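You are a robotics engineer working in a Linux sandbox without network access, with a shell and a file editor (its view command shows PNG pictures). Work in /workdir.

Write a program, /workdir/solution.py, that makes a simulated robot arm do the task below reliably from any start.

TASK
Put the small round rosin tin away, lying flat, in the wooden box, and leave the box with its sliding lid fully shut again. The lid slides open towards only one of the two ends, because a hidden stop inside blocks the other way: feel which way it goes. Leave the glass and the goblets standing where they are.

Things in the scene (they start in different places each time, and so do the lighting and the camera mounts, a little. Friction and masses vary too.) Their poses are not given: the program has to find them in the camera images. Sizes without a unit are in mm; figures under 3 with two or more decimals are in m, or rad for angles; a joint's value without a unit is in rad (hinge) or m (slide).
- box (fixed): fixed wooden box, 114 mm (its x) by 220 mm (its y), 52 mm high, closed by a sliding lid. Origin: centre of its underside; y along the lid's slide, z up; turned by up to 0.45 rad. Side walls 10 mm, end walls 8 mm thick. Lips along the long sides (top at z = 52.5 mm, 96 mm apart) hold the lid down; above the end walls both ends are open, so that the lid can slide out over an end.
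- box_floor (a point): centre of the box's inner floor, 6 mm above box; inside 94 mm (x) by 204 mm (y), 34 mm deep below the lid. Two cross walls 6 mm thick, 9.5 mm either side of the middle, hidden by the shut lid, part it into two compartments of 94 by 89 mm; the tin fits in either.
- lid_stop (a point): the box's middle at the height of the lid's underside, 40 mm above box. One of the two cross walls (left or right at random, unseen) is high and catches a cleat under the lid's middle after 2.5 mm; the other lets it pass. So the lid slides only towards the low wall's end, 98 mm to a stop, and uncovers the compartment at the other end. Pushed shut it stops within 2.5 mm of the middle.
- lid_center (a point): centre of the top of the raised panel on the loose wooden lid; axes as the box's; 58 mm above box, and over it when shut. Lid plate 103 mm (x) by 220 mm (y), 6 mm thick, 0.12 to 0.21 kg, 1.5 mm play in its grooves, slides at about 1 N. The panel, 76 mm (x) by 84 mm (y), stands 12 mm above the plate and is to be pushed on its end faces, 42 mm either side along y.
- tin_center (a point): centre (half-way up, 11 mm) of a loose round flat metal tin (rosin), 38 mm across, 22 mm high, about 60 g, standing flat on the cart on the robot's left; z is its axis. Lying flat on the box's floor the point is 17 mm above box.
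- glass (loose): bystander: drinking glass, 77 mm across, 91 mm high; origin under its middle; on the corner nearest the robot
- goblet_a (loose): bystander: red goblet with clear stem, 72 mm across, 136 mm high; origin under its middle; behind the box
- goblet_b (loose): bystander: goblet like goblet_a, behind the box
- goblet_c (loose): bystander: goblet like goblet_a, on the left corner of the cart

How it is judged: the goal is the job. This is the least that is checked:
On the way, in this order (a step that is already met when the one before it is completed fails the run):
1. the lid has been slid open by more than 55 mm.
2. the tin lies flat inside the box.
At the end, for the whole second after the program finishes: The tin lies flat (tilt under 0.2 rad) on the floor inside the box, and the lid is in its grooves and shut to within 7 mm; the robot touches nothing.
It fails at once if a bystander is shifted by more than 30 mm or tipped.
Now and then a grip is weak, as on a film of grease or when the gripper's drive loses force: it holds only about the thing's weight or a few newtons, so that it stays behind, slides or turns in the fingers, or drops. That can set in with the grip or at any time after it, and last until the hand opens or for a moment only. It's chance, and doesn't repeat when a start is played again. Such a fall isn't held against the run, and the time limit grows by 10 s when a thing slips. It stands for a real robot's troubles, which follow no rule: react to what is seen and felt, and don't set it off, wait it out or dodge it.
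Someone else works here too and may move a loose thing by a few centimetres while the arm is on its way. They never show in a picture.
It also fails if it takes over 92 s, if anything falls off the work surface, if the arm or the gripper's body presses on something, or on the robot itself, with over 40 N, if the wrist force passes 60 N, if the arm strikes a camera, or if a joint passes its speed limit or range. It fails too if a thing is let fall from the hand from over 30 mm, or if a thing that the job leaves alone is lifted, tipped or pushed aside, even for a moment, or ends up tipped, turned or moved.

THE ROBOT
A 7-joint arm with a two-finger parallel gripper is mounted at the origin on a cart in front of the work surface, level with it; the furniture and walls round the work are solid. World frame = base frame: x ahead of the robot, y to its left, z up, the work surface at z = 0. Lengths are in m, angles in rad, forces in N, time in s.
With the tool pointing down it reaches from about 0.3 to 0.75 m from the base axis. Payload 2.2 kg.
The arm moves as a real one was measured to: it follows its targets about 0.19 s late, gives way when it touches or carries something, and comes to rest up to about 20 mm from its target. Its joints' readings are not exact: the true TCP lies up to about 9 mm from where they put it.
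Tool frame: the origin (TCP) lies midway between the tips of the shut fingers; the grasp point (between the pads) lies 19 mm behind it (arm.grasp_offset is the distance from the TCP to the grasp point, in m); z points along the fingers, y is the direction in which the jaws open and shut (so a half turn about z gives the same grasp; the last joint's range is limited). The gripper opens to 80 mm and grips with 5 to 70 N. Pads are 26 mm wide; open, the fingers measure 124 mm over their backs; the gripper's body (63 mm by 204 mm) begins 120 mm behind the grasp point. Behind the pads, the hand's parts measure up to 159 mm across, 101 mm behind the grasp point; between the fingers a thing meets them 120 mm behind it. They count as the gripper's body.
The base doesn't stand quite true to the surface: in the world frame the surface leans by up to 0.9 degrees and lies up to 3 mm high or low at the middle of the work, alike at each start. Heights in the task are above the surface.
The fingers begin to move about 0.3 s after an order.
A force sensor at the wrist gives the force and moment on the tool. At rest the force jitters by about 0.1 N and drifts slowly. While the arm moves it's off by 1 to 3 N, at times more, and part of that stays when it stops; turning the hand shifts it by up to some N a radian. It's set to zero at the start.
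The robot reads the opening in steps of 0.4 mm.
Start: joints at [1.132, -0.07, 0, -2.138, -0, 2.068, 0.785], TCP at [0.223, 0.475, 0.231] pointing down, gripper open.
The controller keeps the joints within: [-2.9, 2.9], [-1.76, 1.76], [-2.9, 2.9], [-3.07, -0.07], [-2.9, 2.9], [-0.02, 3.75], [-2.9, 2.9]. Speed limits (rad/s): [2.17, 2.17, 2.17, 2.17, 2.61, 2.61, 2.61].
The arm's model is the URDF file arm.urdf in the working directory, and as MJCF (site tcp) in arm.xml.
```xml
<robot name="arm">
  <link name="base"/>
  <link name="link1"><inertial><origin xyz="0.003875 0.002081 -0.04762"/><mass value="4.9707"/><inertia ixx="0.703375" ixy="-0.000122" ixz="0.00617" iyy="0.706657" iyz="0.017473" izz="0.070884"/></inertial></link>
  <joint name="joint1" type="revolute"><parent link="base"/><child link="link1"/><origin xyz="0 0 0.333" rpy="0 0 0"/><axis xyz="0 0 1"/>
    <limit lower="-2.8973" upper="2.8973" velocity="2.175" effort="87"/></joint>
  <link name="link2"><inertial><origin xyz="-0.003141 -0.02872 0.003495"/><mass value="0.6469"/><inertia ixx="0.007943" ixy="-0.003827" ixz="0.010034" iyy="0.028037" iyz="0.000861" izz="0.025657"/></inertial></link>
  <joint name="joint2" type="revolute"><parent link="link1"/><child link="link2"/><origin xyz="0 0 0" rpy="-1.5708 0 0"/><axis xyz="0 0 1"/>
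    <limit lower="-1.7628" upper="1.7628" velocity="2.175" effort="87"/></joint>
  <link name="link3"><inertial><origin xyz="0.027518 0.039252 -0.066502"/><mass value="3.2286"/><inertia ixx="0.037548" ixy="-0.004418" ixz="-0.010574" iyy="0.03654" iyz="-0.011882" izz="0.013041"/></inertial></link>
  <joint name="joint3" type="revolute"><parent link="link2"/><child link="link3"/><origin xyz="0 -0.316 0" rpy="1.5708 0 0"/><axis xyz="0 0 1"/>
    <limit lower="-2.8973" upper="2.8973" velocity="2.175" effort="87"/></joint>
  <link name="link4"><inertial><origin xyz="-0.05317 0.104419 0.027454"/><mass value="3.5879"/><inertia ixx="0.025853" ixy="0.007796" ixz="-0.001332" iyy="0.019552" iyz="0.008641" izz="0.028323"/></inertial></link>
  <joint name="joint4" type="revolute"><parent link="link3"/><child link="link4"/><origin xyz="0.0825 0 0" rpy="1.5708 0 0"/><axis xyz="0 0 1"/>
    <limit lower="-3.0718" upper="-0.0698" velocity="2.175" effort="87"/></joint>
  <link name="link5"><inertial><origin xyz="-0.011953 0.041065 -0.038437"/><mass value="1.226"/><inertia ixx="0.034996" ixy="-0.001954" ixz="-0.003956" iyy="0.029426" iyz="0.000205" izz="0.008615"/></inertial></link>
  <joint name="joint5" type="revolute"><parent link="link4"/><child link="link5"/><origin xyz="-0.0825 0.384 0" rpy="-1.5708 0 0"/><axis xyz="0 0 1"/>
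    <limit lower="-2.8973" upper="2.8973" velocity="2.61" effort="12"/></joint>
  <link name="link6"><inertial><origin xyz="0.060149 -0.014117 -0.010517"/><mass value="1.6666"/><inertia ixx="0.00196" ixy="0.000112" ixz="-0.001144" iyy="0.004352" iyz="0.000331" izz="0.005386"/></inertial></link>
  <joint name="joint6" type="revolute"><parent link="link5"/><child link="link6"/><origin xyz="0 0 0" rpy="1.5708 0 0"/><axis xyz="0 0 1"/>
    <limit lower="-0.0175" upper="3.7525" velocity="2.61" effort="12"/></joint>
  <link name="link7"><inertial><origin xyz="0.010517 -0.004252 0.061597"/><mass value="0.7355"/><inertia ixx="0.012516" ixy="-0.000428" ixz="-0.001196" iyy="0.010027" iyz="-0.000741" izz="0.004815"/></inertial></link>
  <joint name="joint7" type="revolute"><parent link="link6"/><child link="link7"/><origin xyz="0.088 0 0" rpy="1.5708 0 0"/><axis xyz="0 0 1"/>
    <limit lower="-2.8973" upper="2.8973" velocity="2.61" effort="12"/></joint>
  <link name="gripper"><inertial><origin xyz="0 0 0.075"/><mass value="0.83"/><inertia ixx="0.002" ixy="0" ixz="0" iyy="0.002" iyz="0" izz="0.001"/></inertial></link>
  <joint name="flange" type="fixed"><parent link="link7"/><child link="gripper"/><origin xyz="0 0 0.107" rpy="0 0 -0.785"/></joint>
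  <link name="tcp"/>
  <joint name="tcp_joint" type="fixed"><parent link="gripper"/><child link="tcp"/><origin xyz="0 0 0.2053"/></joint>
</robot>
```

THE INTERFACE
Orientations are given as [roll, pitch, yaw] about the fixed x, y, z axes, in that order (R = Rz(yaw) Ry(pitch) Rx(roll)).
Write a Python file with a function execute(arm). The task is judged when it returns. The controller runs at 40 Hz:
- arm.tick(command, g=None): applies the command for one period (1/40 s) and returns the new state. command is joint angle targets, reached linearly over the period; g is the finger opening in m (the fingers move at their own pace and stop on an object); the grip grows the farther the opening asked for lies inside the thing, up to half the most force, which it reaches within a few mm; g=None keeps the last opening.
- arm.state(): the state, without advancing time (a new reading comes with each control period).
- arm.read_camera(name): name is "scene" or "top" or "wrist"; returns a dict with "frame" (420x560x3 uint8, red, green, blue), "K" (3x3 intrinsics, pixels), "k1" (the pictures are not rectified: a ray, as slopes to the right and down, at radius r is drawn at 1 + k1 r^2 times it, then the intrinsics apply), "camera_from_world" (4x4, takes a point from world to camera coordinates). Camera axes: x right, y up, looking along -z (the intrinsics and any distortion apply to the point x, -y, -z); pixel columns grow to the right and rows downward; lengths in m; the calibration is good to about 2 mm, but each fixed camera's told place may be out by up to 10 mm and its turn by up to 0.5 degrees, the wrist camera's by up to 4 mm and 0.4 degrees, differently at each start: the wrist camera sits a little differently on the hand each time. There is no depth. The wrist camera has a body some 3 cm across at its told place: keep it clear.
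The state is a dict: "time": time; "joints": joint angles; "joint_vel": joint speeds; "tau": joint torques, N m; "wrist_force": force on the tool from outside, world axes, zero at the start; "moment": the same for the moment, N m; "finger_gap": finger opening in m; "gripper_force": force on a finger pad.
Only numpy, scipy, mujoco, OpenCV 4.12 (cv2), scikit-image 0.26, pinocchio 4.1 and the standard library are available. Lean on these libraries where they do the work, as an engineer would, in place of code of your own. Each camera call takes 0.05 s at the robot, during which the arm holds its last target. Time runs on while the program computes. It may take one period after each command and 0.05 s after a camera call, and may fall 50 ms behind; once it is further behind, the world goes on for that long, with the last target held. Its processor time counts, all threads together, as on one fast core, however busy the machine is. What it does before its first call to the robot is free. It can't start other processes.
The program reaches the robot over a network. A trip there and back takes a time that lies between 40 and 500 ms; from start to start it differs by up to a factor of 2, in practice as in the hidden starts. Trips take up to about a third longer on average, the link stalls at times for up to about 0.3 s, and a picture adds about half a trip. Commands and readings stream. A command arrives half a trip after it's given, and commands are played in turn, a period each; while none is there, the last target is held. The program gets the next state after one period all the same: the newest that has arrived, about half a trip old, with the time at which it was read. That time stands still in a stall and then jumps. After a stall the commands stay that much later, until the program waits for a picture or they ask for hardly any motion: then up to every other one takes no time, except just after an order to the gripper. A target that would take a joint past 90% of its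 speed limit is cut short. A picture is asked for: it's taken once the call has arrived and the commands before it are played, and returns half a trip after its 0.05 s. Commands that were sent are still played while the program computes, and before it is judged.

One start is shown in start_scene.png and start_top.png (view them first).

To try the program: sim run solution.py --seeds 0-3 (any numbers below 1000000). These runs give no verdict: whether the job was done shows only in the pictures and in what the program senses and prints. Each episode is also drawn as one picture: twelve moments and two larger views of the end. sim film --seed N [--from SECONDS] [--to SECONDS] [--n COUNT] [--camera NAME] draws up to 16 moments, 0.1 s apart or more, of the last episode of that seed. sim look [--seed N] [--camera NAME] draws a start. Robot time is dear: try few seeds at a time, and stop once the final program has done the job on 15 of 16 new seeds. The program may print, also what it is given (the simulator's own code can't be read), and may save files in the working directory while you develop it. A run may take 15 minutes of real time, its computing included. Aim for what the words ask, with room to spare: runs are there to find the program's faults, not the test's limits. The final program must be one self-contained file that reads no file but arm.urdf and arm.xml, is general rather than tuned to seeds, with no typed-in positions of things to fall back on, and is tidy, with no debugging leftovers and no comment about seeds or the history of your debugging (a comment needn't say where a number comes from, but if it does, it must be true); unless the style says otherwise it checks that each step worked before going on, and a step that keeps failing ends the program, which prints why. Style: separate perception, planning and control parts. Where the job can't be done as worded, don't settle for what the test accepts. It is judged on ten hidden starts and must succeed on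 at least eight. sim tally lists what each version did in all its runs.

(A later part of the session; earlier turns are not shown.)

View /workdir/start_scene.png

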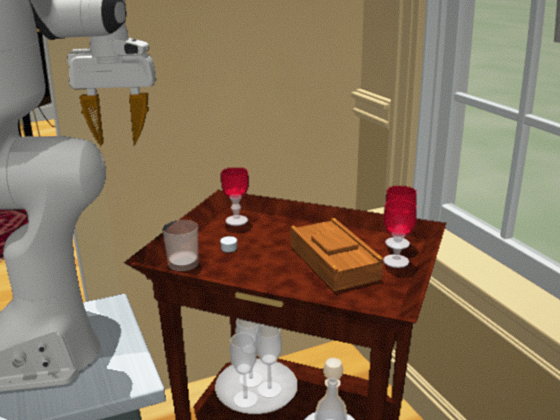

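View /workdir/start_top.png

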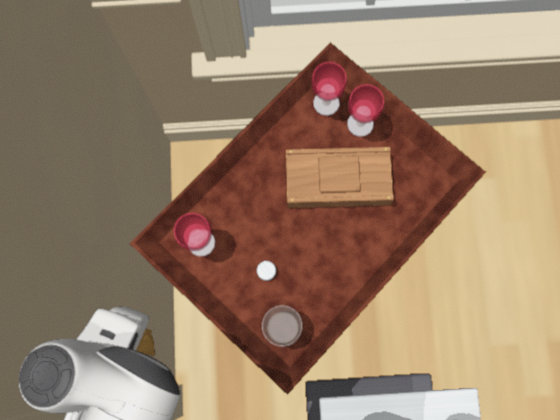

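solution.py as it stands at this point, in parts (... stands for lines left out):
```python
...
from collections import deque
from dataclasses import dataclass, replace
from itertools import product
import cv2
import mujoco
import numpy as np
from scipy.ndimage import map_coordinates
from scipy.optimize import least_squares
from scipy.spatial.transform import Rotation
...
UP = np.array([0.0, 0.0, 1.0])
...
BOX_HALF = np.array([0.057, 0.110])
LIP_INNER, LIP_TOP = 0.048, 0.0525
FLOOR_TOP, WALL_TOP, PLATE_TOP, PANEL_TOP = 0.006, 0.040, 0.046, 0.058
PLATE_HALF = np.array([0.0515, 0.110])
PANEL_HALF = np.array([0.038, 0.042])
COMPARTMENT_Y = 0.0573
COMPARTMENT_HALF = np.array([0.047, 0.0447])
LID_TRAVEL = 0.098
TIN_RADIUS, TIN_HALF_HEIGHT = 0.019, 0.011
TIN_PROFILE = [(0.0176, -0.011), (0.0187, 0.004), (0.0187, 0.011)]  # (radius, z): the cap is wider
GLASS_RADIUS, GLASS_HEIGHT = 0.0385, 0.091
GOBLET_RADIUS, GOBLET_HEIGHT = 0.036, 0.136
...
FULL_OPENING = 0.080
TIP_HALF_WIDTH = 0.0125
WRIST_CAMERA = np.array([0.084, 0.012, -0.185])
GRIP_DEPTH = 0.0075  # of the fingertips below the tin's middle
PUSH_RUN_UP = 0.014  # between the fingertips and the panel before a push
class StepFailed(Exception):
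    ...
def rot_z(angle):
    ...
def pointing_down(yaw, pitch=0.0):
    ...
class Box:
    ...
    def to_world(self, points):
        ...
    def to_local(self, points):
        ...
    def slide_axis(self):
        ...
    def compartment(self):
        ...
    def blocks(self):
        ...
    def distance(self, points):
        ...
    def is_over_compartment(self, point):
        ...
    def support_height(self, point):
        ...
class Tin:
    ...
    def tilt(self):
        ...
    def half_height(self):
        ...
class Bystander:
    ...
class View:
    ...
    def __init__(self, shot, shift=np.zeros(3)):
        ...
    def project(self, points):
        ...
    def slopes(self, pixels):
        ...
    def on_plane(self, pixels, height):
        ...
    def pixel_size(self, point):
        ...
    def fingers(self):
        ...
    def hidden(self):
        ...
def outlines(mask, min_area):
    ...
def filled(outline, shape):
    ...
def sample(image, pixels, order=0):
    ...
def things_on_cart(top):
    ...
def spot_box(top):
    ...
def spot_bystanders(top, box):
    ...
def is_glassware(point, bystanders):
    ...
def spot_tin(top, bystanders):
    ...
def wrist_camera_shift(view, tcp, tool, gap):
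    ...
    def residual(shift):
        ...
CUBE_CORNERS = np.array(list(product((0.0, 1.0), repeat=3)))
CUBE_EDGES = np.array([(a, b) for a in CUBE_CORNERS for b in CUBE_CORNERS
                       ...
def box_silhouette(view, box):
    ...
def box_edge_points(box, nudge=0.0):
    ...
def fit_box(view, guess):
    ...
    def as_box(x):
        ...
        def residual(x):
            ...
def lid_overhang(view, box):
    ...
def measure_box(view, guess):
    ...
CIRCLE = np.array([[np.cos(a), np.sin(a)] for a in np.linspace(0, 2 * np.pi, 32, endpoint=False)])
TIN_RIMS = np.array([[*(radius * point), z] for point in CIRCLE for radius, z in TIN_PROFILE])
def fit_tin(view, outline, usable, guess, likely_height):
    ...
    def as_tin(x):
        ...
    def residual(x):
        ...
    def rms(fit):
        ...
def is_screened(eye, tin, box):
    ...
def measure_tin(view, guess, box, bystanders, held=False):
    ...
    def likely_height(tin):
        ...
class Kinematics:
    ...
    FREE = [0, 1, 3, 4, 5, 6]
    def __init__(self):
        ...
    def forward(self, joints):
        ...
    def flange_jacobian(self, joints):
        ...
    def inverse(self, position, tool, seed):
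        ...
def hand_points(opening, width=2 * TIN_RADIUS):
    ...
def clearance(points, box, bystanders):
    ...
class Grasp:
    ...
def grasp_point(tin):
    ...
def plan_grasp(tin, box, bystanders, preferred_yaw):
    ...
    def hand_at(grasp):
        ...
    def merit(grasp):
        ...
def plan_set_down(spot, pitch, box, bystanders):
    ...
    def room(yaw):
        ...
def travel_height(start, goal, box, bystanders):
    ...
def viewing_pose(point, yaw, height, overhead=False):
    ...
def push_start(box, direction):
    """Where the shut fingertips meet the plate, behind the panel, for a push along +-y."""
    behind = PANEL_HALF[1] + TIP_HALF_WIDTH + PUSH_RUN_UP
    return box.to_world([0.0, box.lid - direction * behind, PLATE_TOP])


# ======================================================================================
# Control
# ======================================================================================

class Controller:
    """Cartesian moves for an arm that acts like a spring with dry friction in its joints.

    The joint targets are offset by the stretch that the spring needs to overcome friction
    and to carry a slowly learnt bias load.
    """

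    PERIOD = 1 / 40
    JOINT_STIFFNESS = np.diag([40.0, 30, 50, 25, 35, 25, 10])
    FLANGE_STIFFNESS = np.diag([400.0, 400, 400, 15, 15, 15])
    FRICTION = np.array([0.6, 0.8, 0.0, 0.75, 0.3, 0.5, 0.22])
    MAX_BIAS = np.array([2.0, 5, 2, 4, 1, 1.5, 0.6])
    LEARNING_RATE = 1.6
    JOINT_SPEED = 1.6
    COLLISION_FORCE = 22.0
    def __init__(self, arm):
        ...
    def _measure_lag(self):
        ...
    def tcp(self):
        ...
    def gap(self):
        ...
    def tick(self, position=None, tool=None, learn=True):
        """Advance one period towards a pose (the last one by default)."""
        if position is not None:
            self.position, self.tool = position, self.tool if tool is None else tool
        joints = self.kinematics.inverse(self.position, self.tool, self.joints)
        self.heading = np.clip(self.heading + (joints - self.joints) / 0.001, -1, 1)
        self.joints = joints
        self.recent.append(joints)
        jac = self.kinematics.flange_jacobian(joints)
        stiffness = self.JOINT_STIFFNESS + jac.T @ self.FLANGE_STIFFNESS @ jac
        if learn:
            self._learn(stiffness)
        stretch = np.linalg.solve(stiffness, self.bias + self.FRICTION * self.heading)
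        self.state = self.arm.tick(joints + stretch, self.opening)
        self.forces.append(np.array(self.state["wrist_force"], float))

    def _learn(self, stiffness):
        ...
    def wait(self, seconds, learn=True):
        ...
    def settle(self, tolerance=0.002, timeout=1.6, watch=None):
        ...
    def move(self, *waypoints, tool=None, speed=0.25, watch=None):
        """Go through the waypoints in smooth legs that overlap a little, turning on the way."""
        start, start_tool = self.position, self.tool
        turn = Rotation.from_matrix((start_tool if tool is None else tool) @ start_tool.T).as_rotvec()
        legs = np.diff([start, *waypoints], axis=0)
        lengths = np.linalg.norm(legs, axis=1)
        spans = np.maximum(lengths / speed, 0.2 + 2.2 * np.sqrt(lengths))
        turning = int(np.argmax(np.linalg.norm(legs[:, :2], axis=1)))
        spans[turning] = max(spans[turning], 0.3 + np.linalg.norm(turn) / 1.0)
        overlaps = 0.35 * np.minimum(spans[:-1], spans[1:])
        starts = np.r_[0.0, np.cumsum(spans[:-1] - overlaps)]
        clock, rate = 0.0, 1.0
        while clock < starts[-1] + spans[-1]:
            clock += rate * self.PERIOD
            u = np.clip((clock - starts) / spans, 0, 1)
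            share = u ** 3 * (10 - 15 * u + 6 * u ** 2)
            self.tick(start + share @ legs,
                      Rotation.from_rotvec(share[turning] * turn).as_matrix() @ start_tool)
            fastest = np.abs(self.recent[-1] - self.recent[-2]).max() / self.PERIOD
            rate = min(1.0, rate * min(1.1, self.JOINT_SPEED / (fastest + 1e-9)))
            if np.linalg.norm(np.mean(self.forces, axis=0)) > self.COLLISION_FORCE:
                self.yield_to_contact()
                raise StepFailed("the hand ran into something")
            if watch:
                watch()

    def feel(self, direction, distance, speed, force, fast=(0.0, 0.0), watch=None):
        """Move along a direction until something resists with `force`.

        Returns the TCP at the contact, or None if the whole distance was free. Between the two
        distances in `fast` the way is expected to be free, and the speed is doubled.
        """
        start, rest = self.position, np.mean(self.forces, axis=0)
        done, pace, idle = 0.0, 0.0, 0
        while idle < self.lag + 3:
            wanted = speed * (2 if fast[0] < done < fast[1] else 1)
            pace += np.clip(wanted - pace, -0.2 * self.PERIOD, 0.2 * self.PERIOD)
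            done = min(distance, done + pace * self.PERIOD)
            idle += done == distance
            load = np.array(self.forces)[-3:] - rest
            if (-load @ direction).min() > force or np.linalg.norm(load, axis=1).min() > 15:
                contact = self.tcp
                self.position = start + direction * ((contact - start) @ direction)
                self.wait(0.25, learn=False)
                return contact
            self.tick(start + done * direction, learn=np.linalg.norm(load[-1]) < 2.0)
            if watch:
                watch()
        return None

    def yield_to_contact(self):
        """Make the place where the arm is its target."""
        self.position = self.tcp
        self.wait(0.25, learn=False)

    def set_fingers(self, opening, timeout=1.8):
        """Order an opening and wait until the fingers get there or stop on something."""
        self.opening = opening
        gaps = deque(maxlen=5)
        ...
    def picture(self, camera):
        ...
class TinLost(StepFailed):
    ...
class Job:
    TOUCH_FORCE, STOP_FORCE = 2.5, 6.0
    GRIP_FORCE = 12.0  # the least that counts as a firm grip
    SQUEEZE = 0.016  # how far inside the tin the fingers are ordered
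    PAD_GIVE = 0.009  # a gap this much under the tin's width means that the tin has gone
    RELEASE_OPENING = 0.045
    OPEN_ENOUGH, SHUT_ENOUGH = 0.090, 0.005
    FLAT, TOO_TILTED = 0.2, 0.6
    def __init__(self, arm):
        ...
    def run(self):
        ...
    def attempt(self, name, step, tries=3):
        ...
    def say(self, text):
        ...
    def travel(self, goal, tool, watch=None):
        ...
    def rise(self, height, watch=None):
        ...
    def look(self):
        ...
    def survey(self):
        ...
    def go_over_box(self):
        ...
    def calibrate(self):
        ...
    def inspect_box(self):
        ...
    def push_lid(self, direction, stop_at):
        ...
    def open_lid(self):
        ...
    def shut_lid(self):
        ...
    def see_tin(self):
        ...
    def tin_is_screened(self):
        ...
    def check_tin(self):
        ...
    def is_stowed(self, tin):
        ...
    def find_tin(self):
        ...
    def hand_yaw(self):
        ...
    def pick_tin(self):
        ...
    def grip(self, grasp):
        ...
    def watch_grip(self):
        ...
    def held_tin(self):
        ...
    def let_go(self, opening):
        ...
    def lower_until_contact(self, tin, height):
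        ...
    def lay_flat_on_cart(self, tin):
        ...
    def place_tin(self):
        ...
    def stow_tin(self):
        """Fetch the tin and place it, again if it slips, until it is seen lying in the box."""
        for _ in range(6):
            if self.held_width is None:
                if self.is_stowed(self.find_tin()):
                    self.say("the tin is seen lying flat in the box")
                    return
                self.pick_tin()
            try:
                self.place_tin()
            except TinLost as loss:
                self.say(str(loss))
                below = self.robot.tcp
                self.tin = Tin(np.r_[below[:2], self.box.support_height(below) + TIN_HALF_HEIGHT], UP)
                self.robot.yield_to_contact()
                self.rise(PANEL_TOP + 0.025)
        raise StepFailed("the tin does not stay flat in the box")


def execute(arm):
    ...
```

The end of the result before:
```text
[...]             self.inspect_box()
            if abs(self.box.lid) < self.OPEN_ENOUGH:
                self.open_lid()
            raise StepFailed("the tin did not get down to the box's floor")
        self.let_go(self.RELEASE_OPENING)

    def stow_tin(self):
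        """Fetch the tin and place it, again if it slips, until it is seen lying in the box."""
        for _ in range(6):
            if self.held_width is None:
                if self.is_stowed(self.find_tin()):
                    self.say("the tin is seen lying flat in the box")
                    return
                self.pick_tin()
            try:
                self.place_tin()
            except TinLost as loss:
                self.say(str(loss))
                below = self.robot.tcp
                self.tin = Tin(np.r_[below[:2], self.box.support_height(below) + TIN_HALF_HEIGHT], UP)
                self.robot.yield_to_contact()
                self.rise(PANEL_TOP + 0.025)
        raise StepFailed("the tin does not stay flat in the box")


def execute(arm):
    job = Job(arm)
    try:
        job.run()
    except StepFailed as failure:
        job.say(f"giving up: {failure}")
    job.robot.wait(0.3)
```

```bash
cd /workdir; cat > ed8.py <<'E'
exec(open('ed.py').read().split("rep('''")[0])
rep('''        if position is not None:
            self.position, self.tool = position, self.tool if tool is None else tool
        joints = self.kinematics.inverse(self.position, self.tool, self.joints)
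''','''        position = self.position if position is None else position
        tool = self.tool if tool is None else tool
        joints = self.kinematics.inverse(position, tool, self.joints)
        self.position, self.tool = position, tool
''')
rep('''        legs = np.diff(''','''        if abs(turn[2]) > 2 and abs(self.joints[6] - turn[2]) > 3.2:  # the last joint must go the long way
            turn *= 1 - 2 * np.pi / np.linalg.norm(turn)
        legs = np.diff(''')
rep('np.linalg.norm(turn) / 1.0)','np.linalg.norm(turn) / self.TURN_SPEED)')
rep('    JOINT_SPEED = 1.6\n','    JOINT_SPEED, TURN_SPEED = 1.6, 1.0\n')
rep('''                self.robot.yield_to_contact()
''','')
rep('''                self.yield_to_contact()
''','''                self._relax(self.tcp)
''')
rep('''                self.position = start + direction * ((contact - start) @ direction)
                self.wait(0.25, learn=False)
''','''                self._relax(start + direction * ((contact - start) @ direction))
''')
rep('''    def yield_to_contact(self):
        """Make the place where the arm is its target."""
        self.position = self.tcp
''','''    def _relax(self, position):
        """Stop pressing, by taking the target back to where the hand was stopped."""
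        self.position = position
''')
open('solution.py','w').write(s)
E
python3 ed8.py; sim run solution.py --seeds 1000-1007
```

```text
seed 1000: ran (49.84 s, 0.05 s of it while the program computed)
  peaks (forces smoothed over 0.04 s; joint_speed as a share of its limit): {'wrist_N': 7.84, 'joint_speed': 0.6}; upsets: ['tin was moved 30 mm at 1.0 s']
  printed:
    [  8.9 s] pushed the lid to -3 mm, stop felt
    [ 17.4 s] pushed the lid to +98 mm, stop felt
    [ 20.6 s] the lid is open: seen at +97.4 mm
    [ 36.1 s] the tin is seen lying flat in the box
    [ 45.0 s] pushed the lid to -4 mm, stop felt
    [ 48.2 s] the lid is shut: seen at -2.4 mm
    [ 48.2 s] done: the tin lies in the box and the lid is shut
seed 1001: ran (49.44 s, 0.1 s of it while the program computed)
  peaks (forces smoothed over 0.04 s; joint_speed as a share of its limit): {'wrist_N': 7.92, 'joint_speed': 0.6}; upsets: ['tin was moved 31 mm at 1.5 s']
  printed:
    [  8.8 s] pushed the lid to -2 mm, stop felt
    [ 17.3 s] pushed the lid to +98 mm, stop felt
    [ 20.5 s] the lid is open: seen at +96.5 mm
    [ 36.0 s] the tin is seen lying flat in the box
    [ 44.6 s] pushed the lid to -2 mm, stop felt
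    [ 47.8 s] the lid is shut: seen at -2.5 mm
    [ 47.8 s] done: the tin lies in the box and the lid is shut
seed 1002: ran (42.66 s, 0.27 s of it while the program computed)
  peaks (forces smoothed over 0.04 s; joint_speed as a share of its limit): {'wrist_N': 7.85, 'joint_speed': 0.62}
  printed:
    [ 10.8 s] pushed the lid to -98 mm, stop felt
    [ 14.0 s] the lid is open: seen at -98.8 mm
    [ 29.3 s] the tin is seen lying flat in the box
    [ 37.8 s] pushed the lid to +3 mm, stop felt
    [ 41.0 s] the lid is shut: seen at +2.1 mm
    [ 41.0 s] done: the tin lies in the box and the lid is shut
seed 1003: ran (50.7 s, 0.06 s of it while the program computed)
  peaks (forces smoothed over 0.04 s; joint_speed as a share of its limit): {'wrist_N': 7.9, 'joint_speed': 0.6}; upsets: ['tin was moved 34 mm at 1.1 s']
  printed:
    [  8.9 s] pushed the lid to -3 mm, stop felt
    [ 17.4 s] pushed the lid to +98 mm, stop felt
    [ 20.6 s] the lid is open: seen at +97.6 mm
    [ 37.0 s] the tin is seen lying flat in the box
    [ 45.7 s] pushed the lid to -4 mm, stop felt
    [ 49.0 s] the lid is shut: seen at -2.3 mm
    [ 49.0 s] done: the tin lies in the box and the lid is shut
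seed 1004: ran (44.13 s, 0.17 s of it while the program computed)
  peaks (forces smoothed over 0.04 s; joint_speed as a share of its limit): {'wrist_N': 7.96, 'joint_speed': 0.62}; upsets: ['tin was moved 32 mm at 1.2 s']
  printed:
    [ 10.8 s] pushed the lid to -98 mm, stop felt
    [ 14.0 s] the lid is open: seen at -99.5 mm
    [ 30.7 s] the tin is seen lying flat in the box
    [ 39.3 s] pushed the lid to +3 mm, stop felt
    [ 42.5 s] the lid is shut: seen at +2.7 mm
    [ 42.5 s] done: the tin lies in the box and the lid is shut
seed 1005: ran (44.02 s, 0.22 s of it while the program computed)
  peaks (forces smoothed over 0.04 s; joint_speed as a share of its limit): {'wrist_N': 7.97, 'joint_speed': 0.62}
  printed:
    [ 11.1 s] pushed the lid to -98 mm, stop felt
    [ 14.3 s] the lid is open: seen at -98.7 mm
    [ 30.4 s] the tin is seen lying flat in the box
    [ 39.1 s] pushed the lid to +3 mm, stop felt
    [ 42.4 s] the lid is shut: seen at +2.0 mm
    [ 42.4 s] done: the tin lies in the box and the lid is shut
seed 1006: ran (52.33 s, 0.22 s of it while the program computed)
  peaks (forces smoothed over 0.04 s; joint_speed as a share of its limit): {'wrist_N': 8.1, 'joint_speed': 0.6}; upsets: ['tin was moved 27 mm at 1.3 s']
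  printed:
    [  8.9 s] pushed the lid to -3 mm, stop felt
    [ 17.4 s] pushed the lid to +98 mm, stop felt
    [ 20.7 s] the lid is open: seen at +97.1 mm
    [ 38.5 s] the tin is seen lying flat in the box
    [ 47.5 s] pushed the lid to -4 mm, stop felt
    [ 50.7 s] the lid is shut: seen at -2.4 mm
    [ 50.7 s] done: the tin lies in the box and the lid is shut
seed 1007: ran (43.63 s, 0.36 s of it while the program computed)
  peaks (forces smoothed over 0.04 s; joint_speed as a share of its limit): {'wrist_N': 8.09, 'joint_speed': 0.62}; upsets: ['tin was moved 19 mm at 1.0 s']
  printed:
    [ 11.1 s] pushed the lid to -98 mm, stop felt
    [ 14.3 s] the lid is open: seen at -98.9 mm
    [ 30.3 s] the tin is seen lying flat in the box
    [ 38.6 s] pushed the lid to +2 mm, stop felt
    [ 41.9 s] the lid is shut: seen at +2.0 mm
    [ 41.9 s] done: the tin lies in the box and the lid is shut
seed 1000 drawn, picture: /workdir/pics/film_33_1000.png
seed 1001 drawn, picture: /workdir/pics/film_33_1001.png
seed 1002 drawn, picture: /workdir/pics/film_33_1002.png
seed 1003 drawn, picture: /workdir/pics/film_33_1003.png
seed 1004 drawn, picture: /workdir/pics/film_33_1004.png
seed 1005 drawn, picture: /workdir/pics/film_33_1005.png
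seed 1006 drawn, picture: /workdir/pics/film_33_1006.png
seed 1007 drawn, picture: /workdir/pics/film_33_1007.png
8 run
```

```bash
cd /workdir; sim run solution.py --seeds 1008-1015; python3 - <<'E'
import cv2,glob,numpy as np
F=sorted(glob.glob('pics/film_*_10[01][0-9].png'),key=lambda f:f[-8:]);print(len(F))
I=[cv2.resize(cv2.imread(f)[675:],(660,248),interpolation=cv2.INTER_AREA) for f in F];I+=[0*I[0]]*2
cv2.imwrite('o.png',np.vstack([np.hstack(I[i:i+3]) for i in range(0,18,3)]))
E
```

View /workdir/o.png

```text
seed 1008: ran (43.22 s, 0.06 s of it while the program computed)
  peaks (forces smoothed over 0.04 s; joint_speed as a share of its limit): {'wrist_N': 7.96, 'joint_speed': 0.62}; upsets: ['tin was moved 19 mm at 1.2 s']
  printed:
    [ 10.7 s] pushed the lid to -98 mm, stop felt
    [ 13.9 s] the lid is open: seen at -98.8 mm
    [ 29.6 s] the tin is seen lying flat in the box
    [ 38.3 s] pushed the lid to +4 mm, stop felt
    [ 41.6 s] the lid is shut: seen at +2.0 mm
    [ 41.6 s] done: the tin lies in the box and the lid is shut
seed 1009: ran (43.23 s, 0.15 s of it while the program computed)
  peaks (forces smoothed over 0.04 s; joint_speed as a share of its limit): {'wrist_N': 8.43, 'joint_speed': 0.62}; upsets: ['tin was moved 32 mm at 1.2 s']
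  printed:
    [ 10.9 s] pushed the lid to -98 mm, stop felt
    [ 14.1 s] the lid is open: seen at -99.1 mm
    [ 29.9 s] the tin is seen lying flat in the box
    [ 38.4 s] pushed the lid to +3 mm, stop felt
    [ 41.6 s] the lid is shut: seen at +2.0 mm
    [ 41.6 s] done: the tin lies in the box and the lid is shut
seed 1010: ran (43.38 s, 0.07 s of it while the program computed)
  peaks (forces smoothed over 0.04 s; joint_speed as a share of its limit): {'wrist_N': 7.88, 'joint_speed': 0.62}
  printed:
    [ 10.7 s] pushed the lid to -98 mm, stop felt
    [ 13.9 s] the lid is open: seen at -99.4 mm
    [ 30.0 s] the tin is seen lying flat in the box
    [ 38.5 s] pushed the lid to +4 mm, stop felt
    [ 41.7 s] the lid is shut: seen at +1.9 mm
    [ 41.7 s] done: the tin lies in the box and the lid is shut
seed 1011: ran (43.94 s, 0.2 s of it while the program computed)
  peaks (forces smoothed over 0.04 s; joint_speed as a share of its limit): {'wrist_N': 8.37, 'joint_speed': 0.62}; upsets: ['tin was moved 32 mm at 1.3 s']
  printed:
    [ 10.8 s] pushed the lid to -98 mm, stop felt
    [ 13.9 s] the lid is open: seen at -99.4 mm
    [ 30.8 s] the tin is seen lying flat in the box
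    [ 39.1 s] pushed the lid to +3 mm, stop felt
    [ 42.3 s] the lid is shut: seen at +1.8 mm
    [ 42.3 s] done: the tin lies in the box and the lid is shut
seed 1012: ran (42.58 s, 0.07 s of it while the program computed)
  peaks (forces smoothed over 0.04 s; joint_speed as a share of its limit): {'wrist_N': 7.86, 'joint_speed': 0.62}
  printed:
    [ 10.8 s] pushed the lid to -98 mm, stop felt
    [ 14.0 s] the lid is open: seen at -98.5 mm
    [ 29.1 s] the tin is seen lying flat in the box
    [ 37.7 s] pushed the lid to +3 mm, stop felt
    [ 40.9 s] the lid is shut: seen at +1.9 mm
    [ 40.9 s] done: the tin lies in the box and the lid is shut
seed 1013: ran (51.89 s, 0.13 s of it while the program computed)
  peaks (forces smoothed over 0.04 s; joint_speed as a share of its limit): {'wrist_N': 8.33, 'joint_speed': 0.6}; upsets: ['tin was moved 30 mm at 1.4 s']
  printed:
    [  9.1 s] pushed the lid to -2 mm, stop felt
    [ 17.7 s] pushed the lid to +98 mm, stop felt
    [ 21.0 s] the lid is open: seen at +96.9 mm
    [ 38.1 s] the tin is seen lying flat in the box
    [ 47.0 s] pushed the lid to -2 mm, stop felt
    [ 50.2 s] the lid is shut: seen at -2.4 mm
    [ 50.2 s] done: the tin lies in the box and the lid is shut
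seed 1014: ran (44.81 s, 0.05 s of it while the program computed)
  peaks (forces smoothed over 0.04 s; joint_speed as a share of its limit): {'wrist_N': 7.78, 'joint_speed': 0.62}
  printed:
    [ 10.8 s] pushed the lid to -98 mm, stop felt
    [ 14.0 s] the lid is open: seen at -99.0 mm
    [ 31.4 s] the tin is seen lying flat in the box
    [ 40.0 s] pushed the lid to +3 mm, stop felt
    [ 43.2 s] the lid is shut: seen at +2.3 mm
    [ 43.2 s] done: the tin lies in the box and the lid is shut
seed 1015: ran (51.79 s, 0.07 s of it while the program computed)
  peaks (forces smoothed over 0.04 s; joint_speed as a share of its limit): {'wrist_N': 8.38, 'joint_speed': 0.6}; upsets: ['tin was moved 29 mm at 1.2 s']
  printed:
    [  8.9 s] pushed the lid to -3 mm, stop felt
    [ 17.5 s] pushed the lid to +98 mm, stop felt
    [ 20.7 s] the lid is open: seen at +97.3 mm
    [ 38.0 s] the tin is seen lying flat in the box
    [ 47.0 s] pushed the lid to -4 mm, stop felt
    [ 50.1 s] the lid is shut: seen at -2.4 mm
    [ 50.1 s] done: the tin lies in the box and the lid is shut
seed 1008 drawn, picture: /workdir/pics/film_41_1008.png
seed 1009 drawn, picture: /workdir/pics/film_41_1009.png
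seed 1010 drawn, picture: /workdir/pics/film_41_1010.png
seed 1011 drawn, picture: /workdir/pics/film_41_1011.png
seed 1012 drawn, picture: /workdir/pics/film_41_1012.png
seed 1013 drawn, picture: /workdir/pics/film_41_1013.png
seed 1014 drawn, picture: /workdir/pics/film_41_1014.png
seed 1015 drawn, picture: /workdir/pics/film_41_1015.png
8 run
16
```

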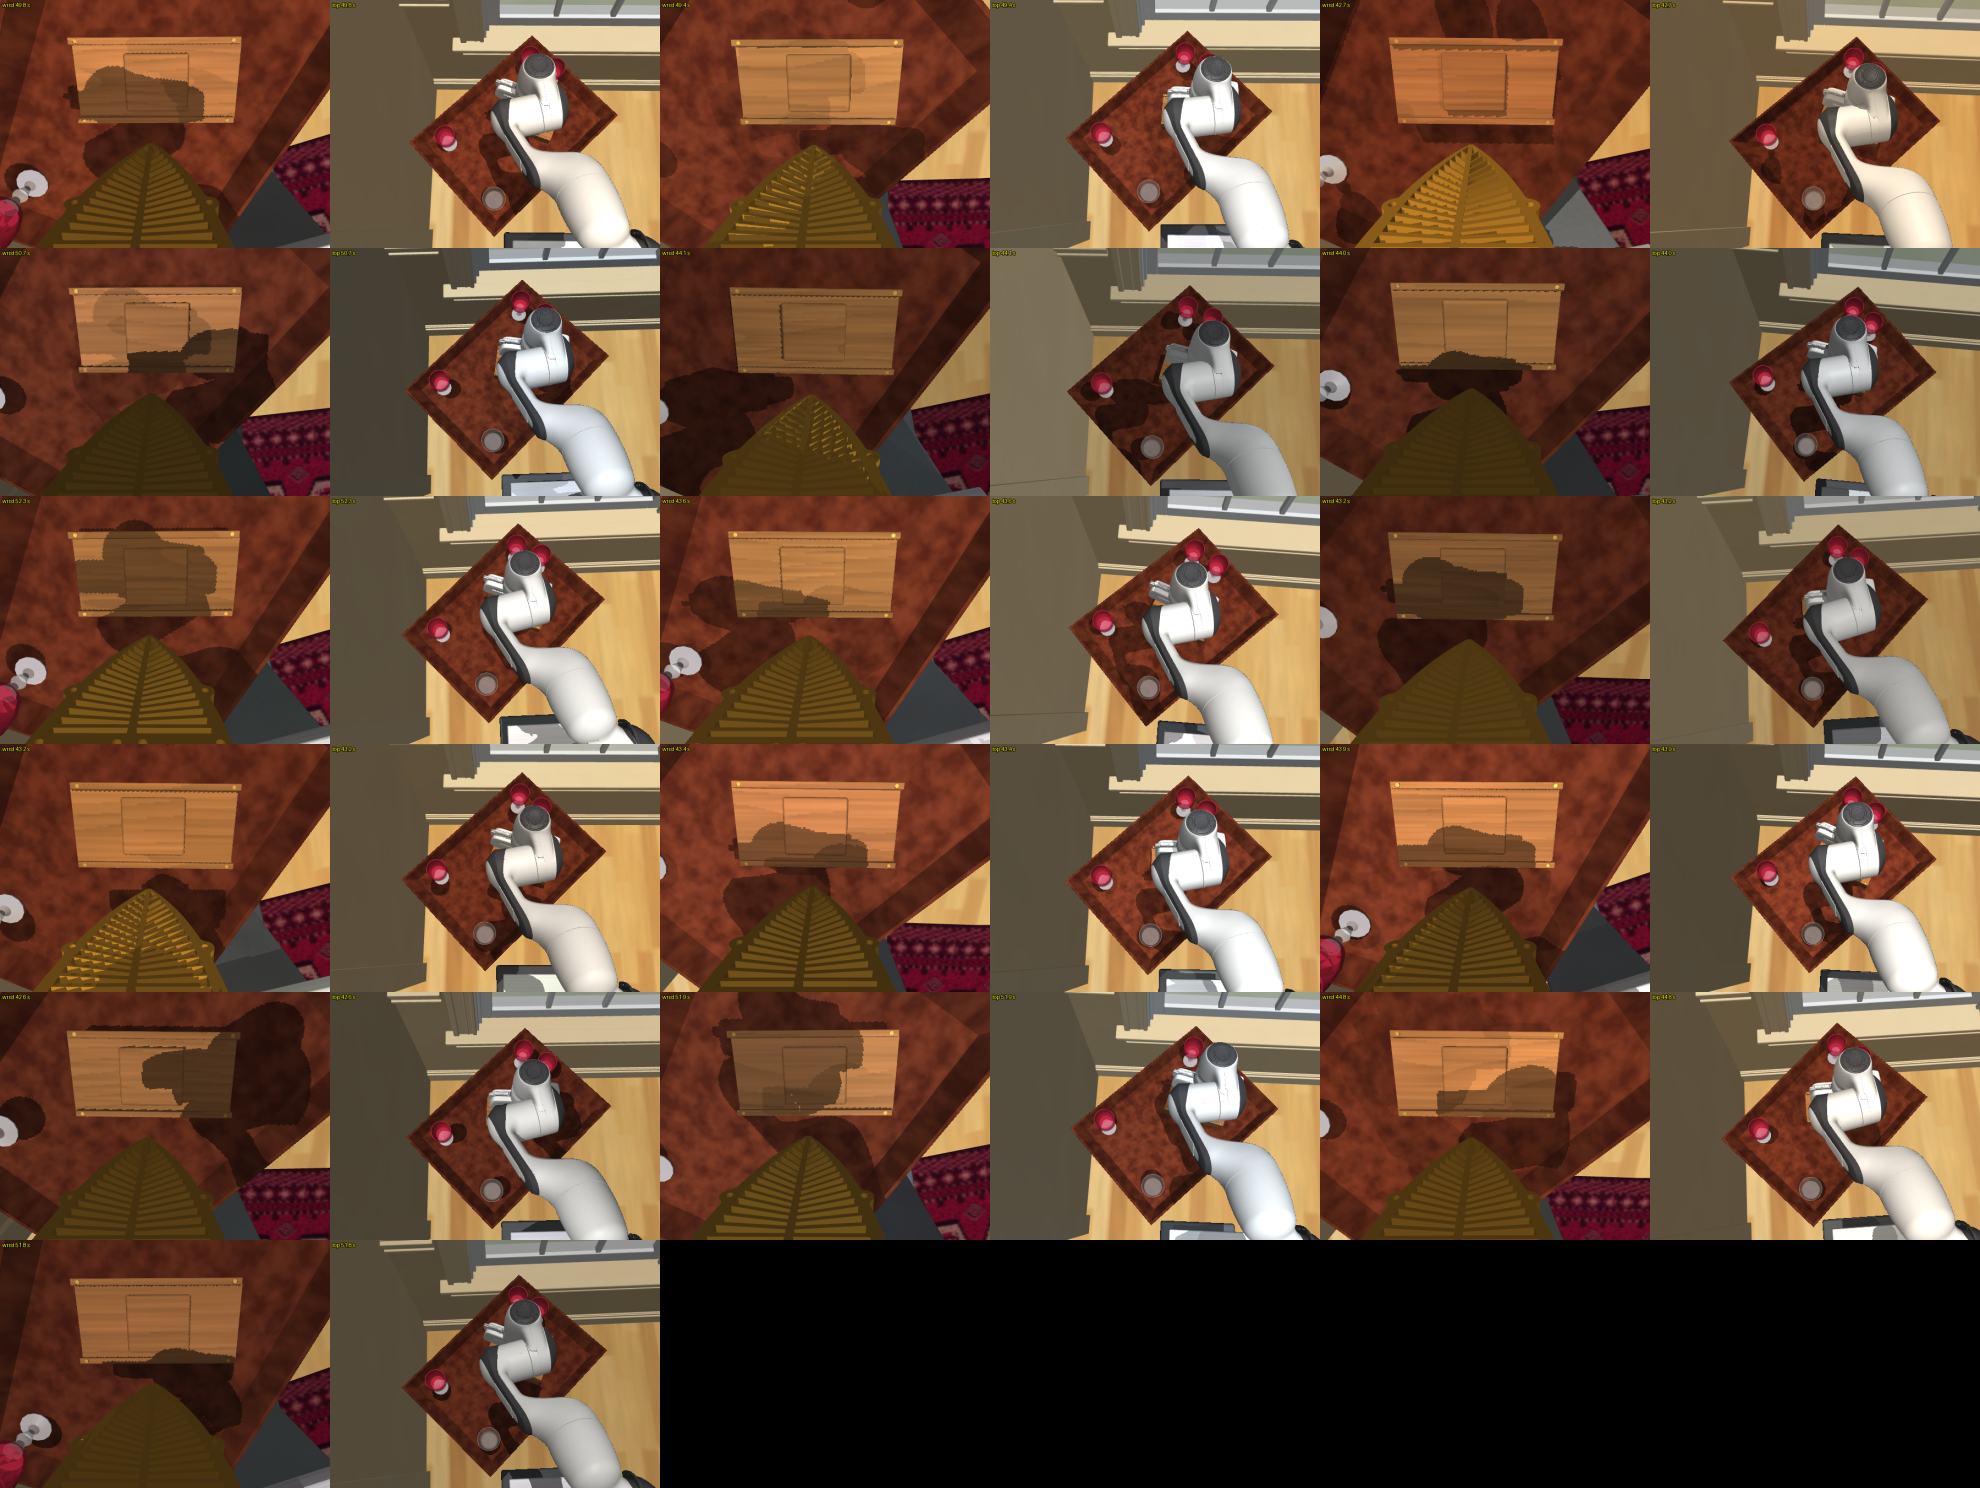

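```bash
cd /workdir; python3 - <<'E'
import cv2,glob,numpy as np
F=sorted(glob.glob('pics/film_*_10[01][0-9].png'),key=lambda f:f[-8:]);I=[]
for f in F:
    m=cv2.imread(f);a=m[70:170,70:240];b=m[450+70:450+170,900+70:900+240]
    g=lambda x:cv2.cvtColor(x,cv2.COLOR_BGR2GRAY)
    I.append(cv2.resize(np.dstack([g(a),g(a),g(b)]),None,fx=2.8,fy=2.8,interpolation=cv2.INTER_CUBIC))
cv2.imwrite('o.png',np.vstack([np.hstack(I[i:i+4]) for i in range(0,16,4)]))
E
sim tally | tail -25; mkdir -p dev; mv cap.py ex1.py id.py sur.py v*.py t?.py tr.py show.py ed*.py dev*.py inj_*.txt wrap.txt l.txt looks data dev/; ls; grep -n -i -E "seed|debug|open\(" solution.py
```

View /workdir/o.png

```text
versions 1-3: 9 runs
version 4, dev.py: 4 runs, on seeds 2-5; peak wrist force 8 N, highest fall 0 mm, largest shift of a thing to be left alone 0 mm
version 5, dev_e.py: 1 runs, on seeds 5; peak wrist force 8 N, highest fall 1 mm, largest shift of a thing to be left alone 0 mm
version 6, dev_d.py: 1 runs, on seeds 5; peak wrist force 12 N, highest fall 51 mm, largest shift of a thing to be left alone 0 mm
version 7, dev_d.py: 1 runs, on seeds 5; peak wrist force 21 N, highest fall 63 mm, largest shift of a thing to be left alone 0 mm
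version 8, dev_d2.py: 2 runs, on seeds 4-5; peak wrist force 8 N, highest fall 22 mm, largest shift of a thing to be left alone 0 mm
version 9, dev_d2.py: 2 runs, on seeds 3-4; peak wrist force 8 N, highest fall 54 mm, largest shift of a thing to be left alone 0 mm
version 10, dev_d.py: 1 runs, on seeds 5; peak wrist force 7 N, highest fall 54 mm, largest shift of a thing to be left alone 0 mm
version 11, dev_d.py: 1 runs, on seeds 5; peak wrist force 8 N, highest fall 46 mm, largest shift of a thing to be left alone 0 mm
version 12, dev_d2.py: 1 runs, on seeds 3; peak wrist force 8 N, highest fall 15 mm, largest shift of a thing to be left alone 0 mm
version 13, dev_l.py: 1 runs, on seeds 5; peak wrist force 8 N, highest fall 0 mm, largest shift of a thing to be left alone 0 mm
version 14, dev_e.py: 1 runs, on seeds 5; peak wrist force 8 N, highest fall 3 mm, largest shift of a thing to be left alone 0 mm
version 15, solution.py as it stands: 16 runs, on seeds 1000-1015; peak wrist force 8 N, highest fall 0 mm, largest shift of a thing to be left alone 0 mm
arm.urdf
arm.xml
dev
o.png
o2.png
pics
solution.py
start_scene.png
start_top.png
483:    def inverse(self, position, tool, seed):
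484:        joints, jac = seed.copy(), np.zeros((6, 7))
mv: cannot stat 'tr.py': No such file or directory
```

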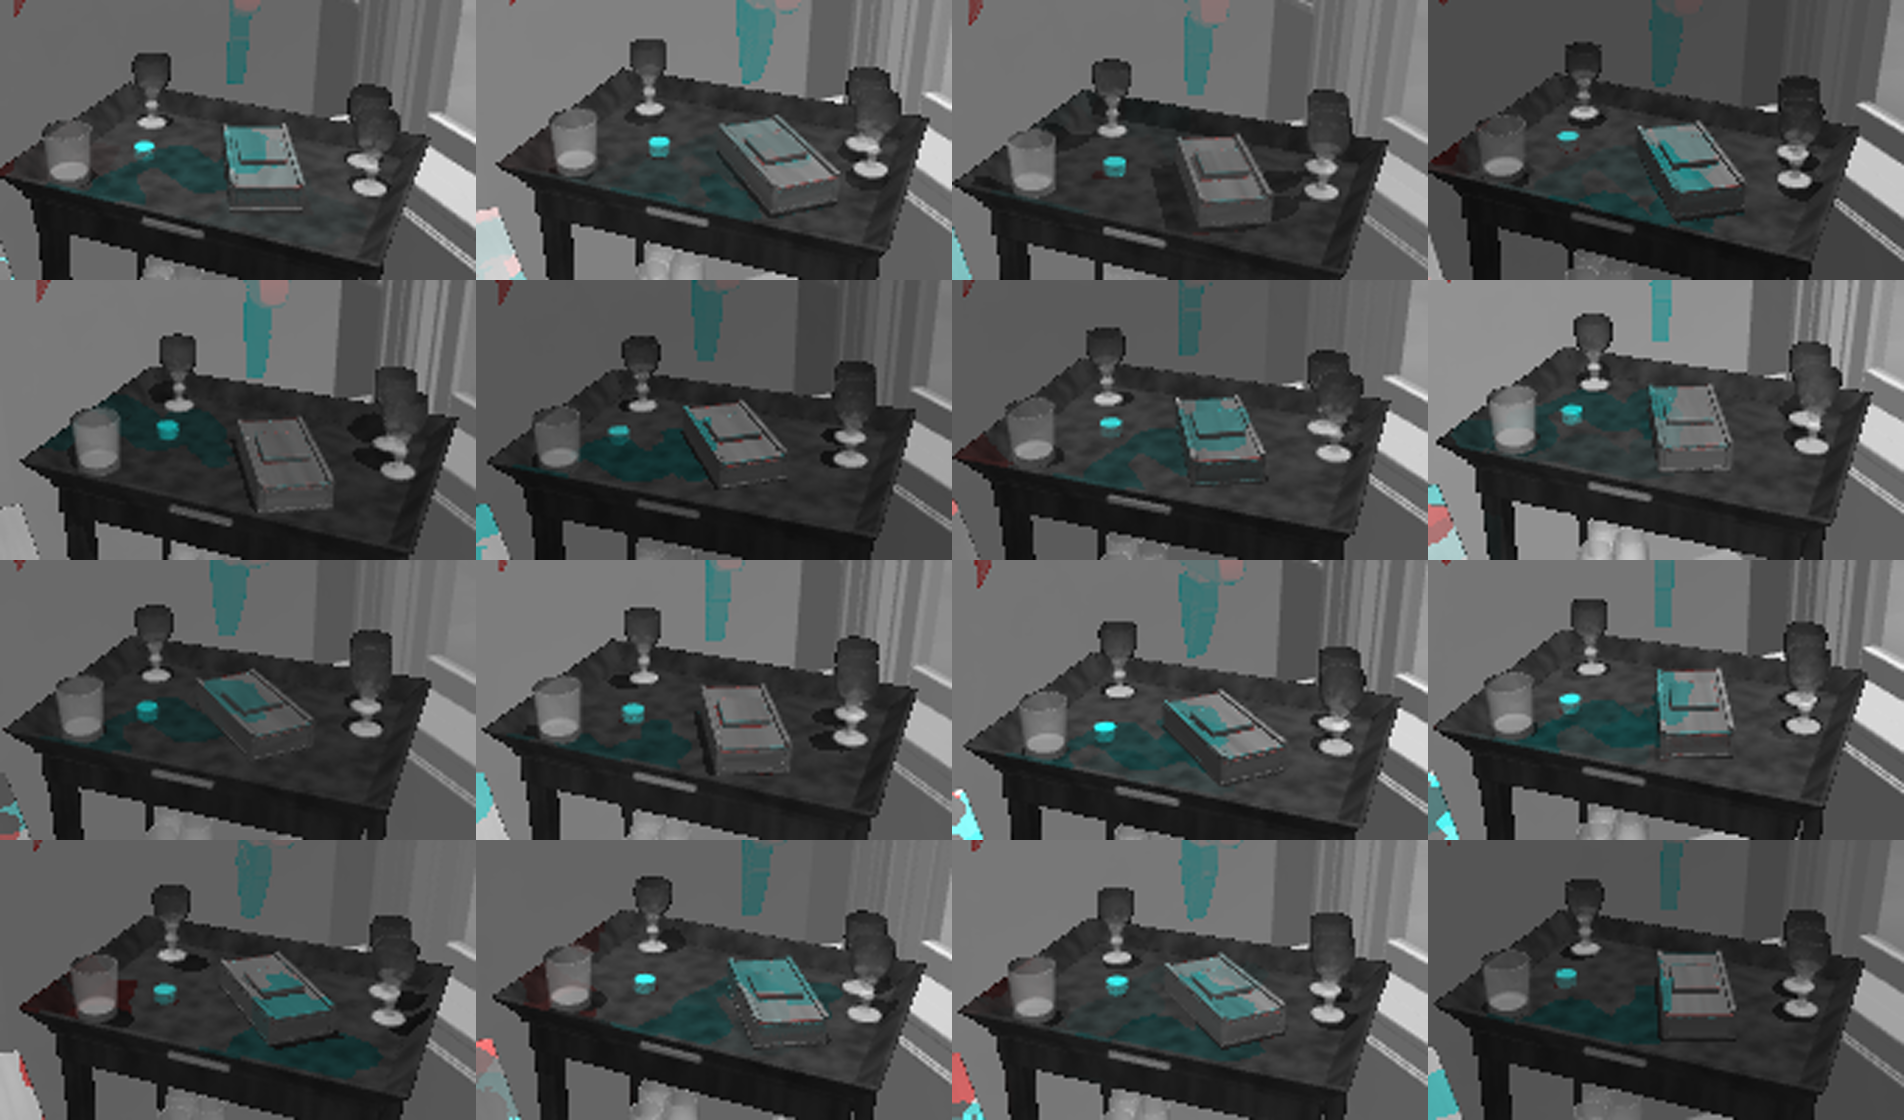

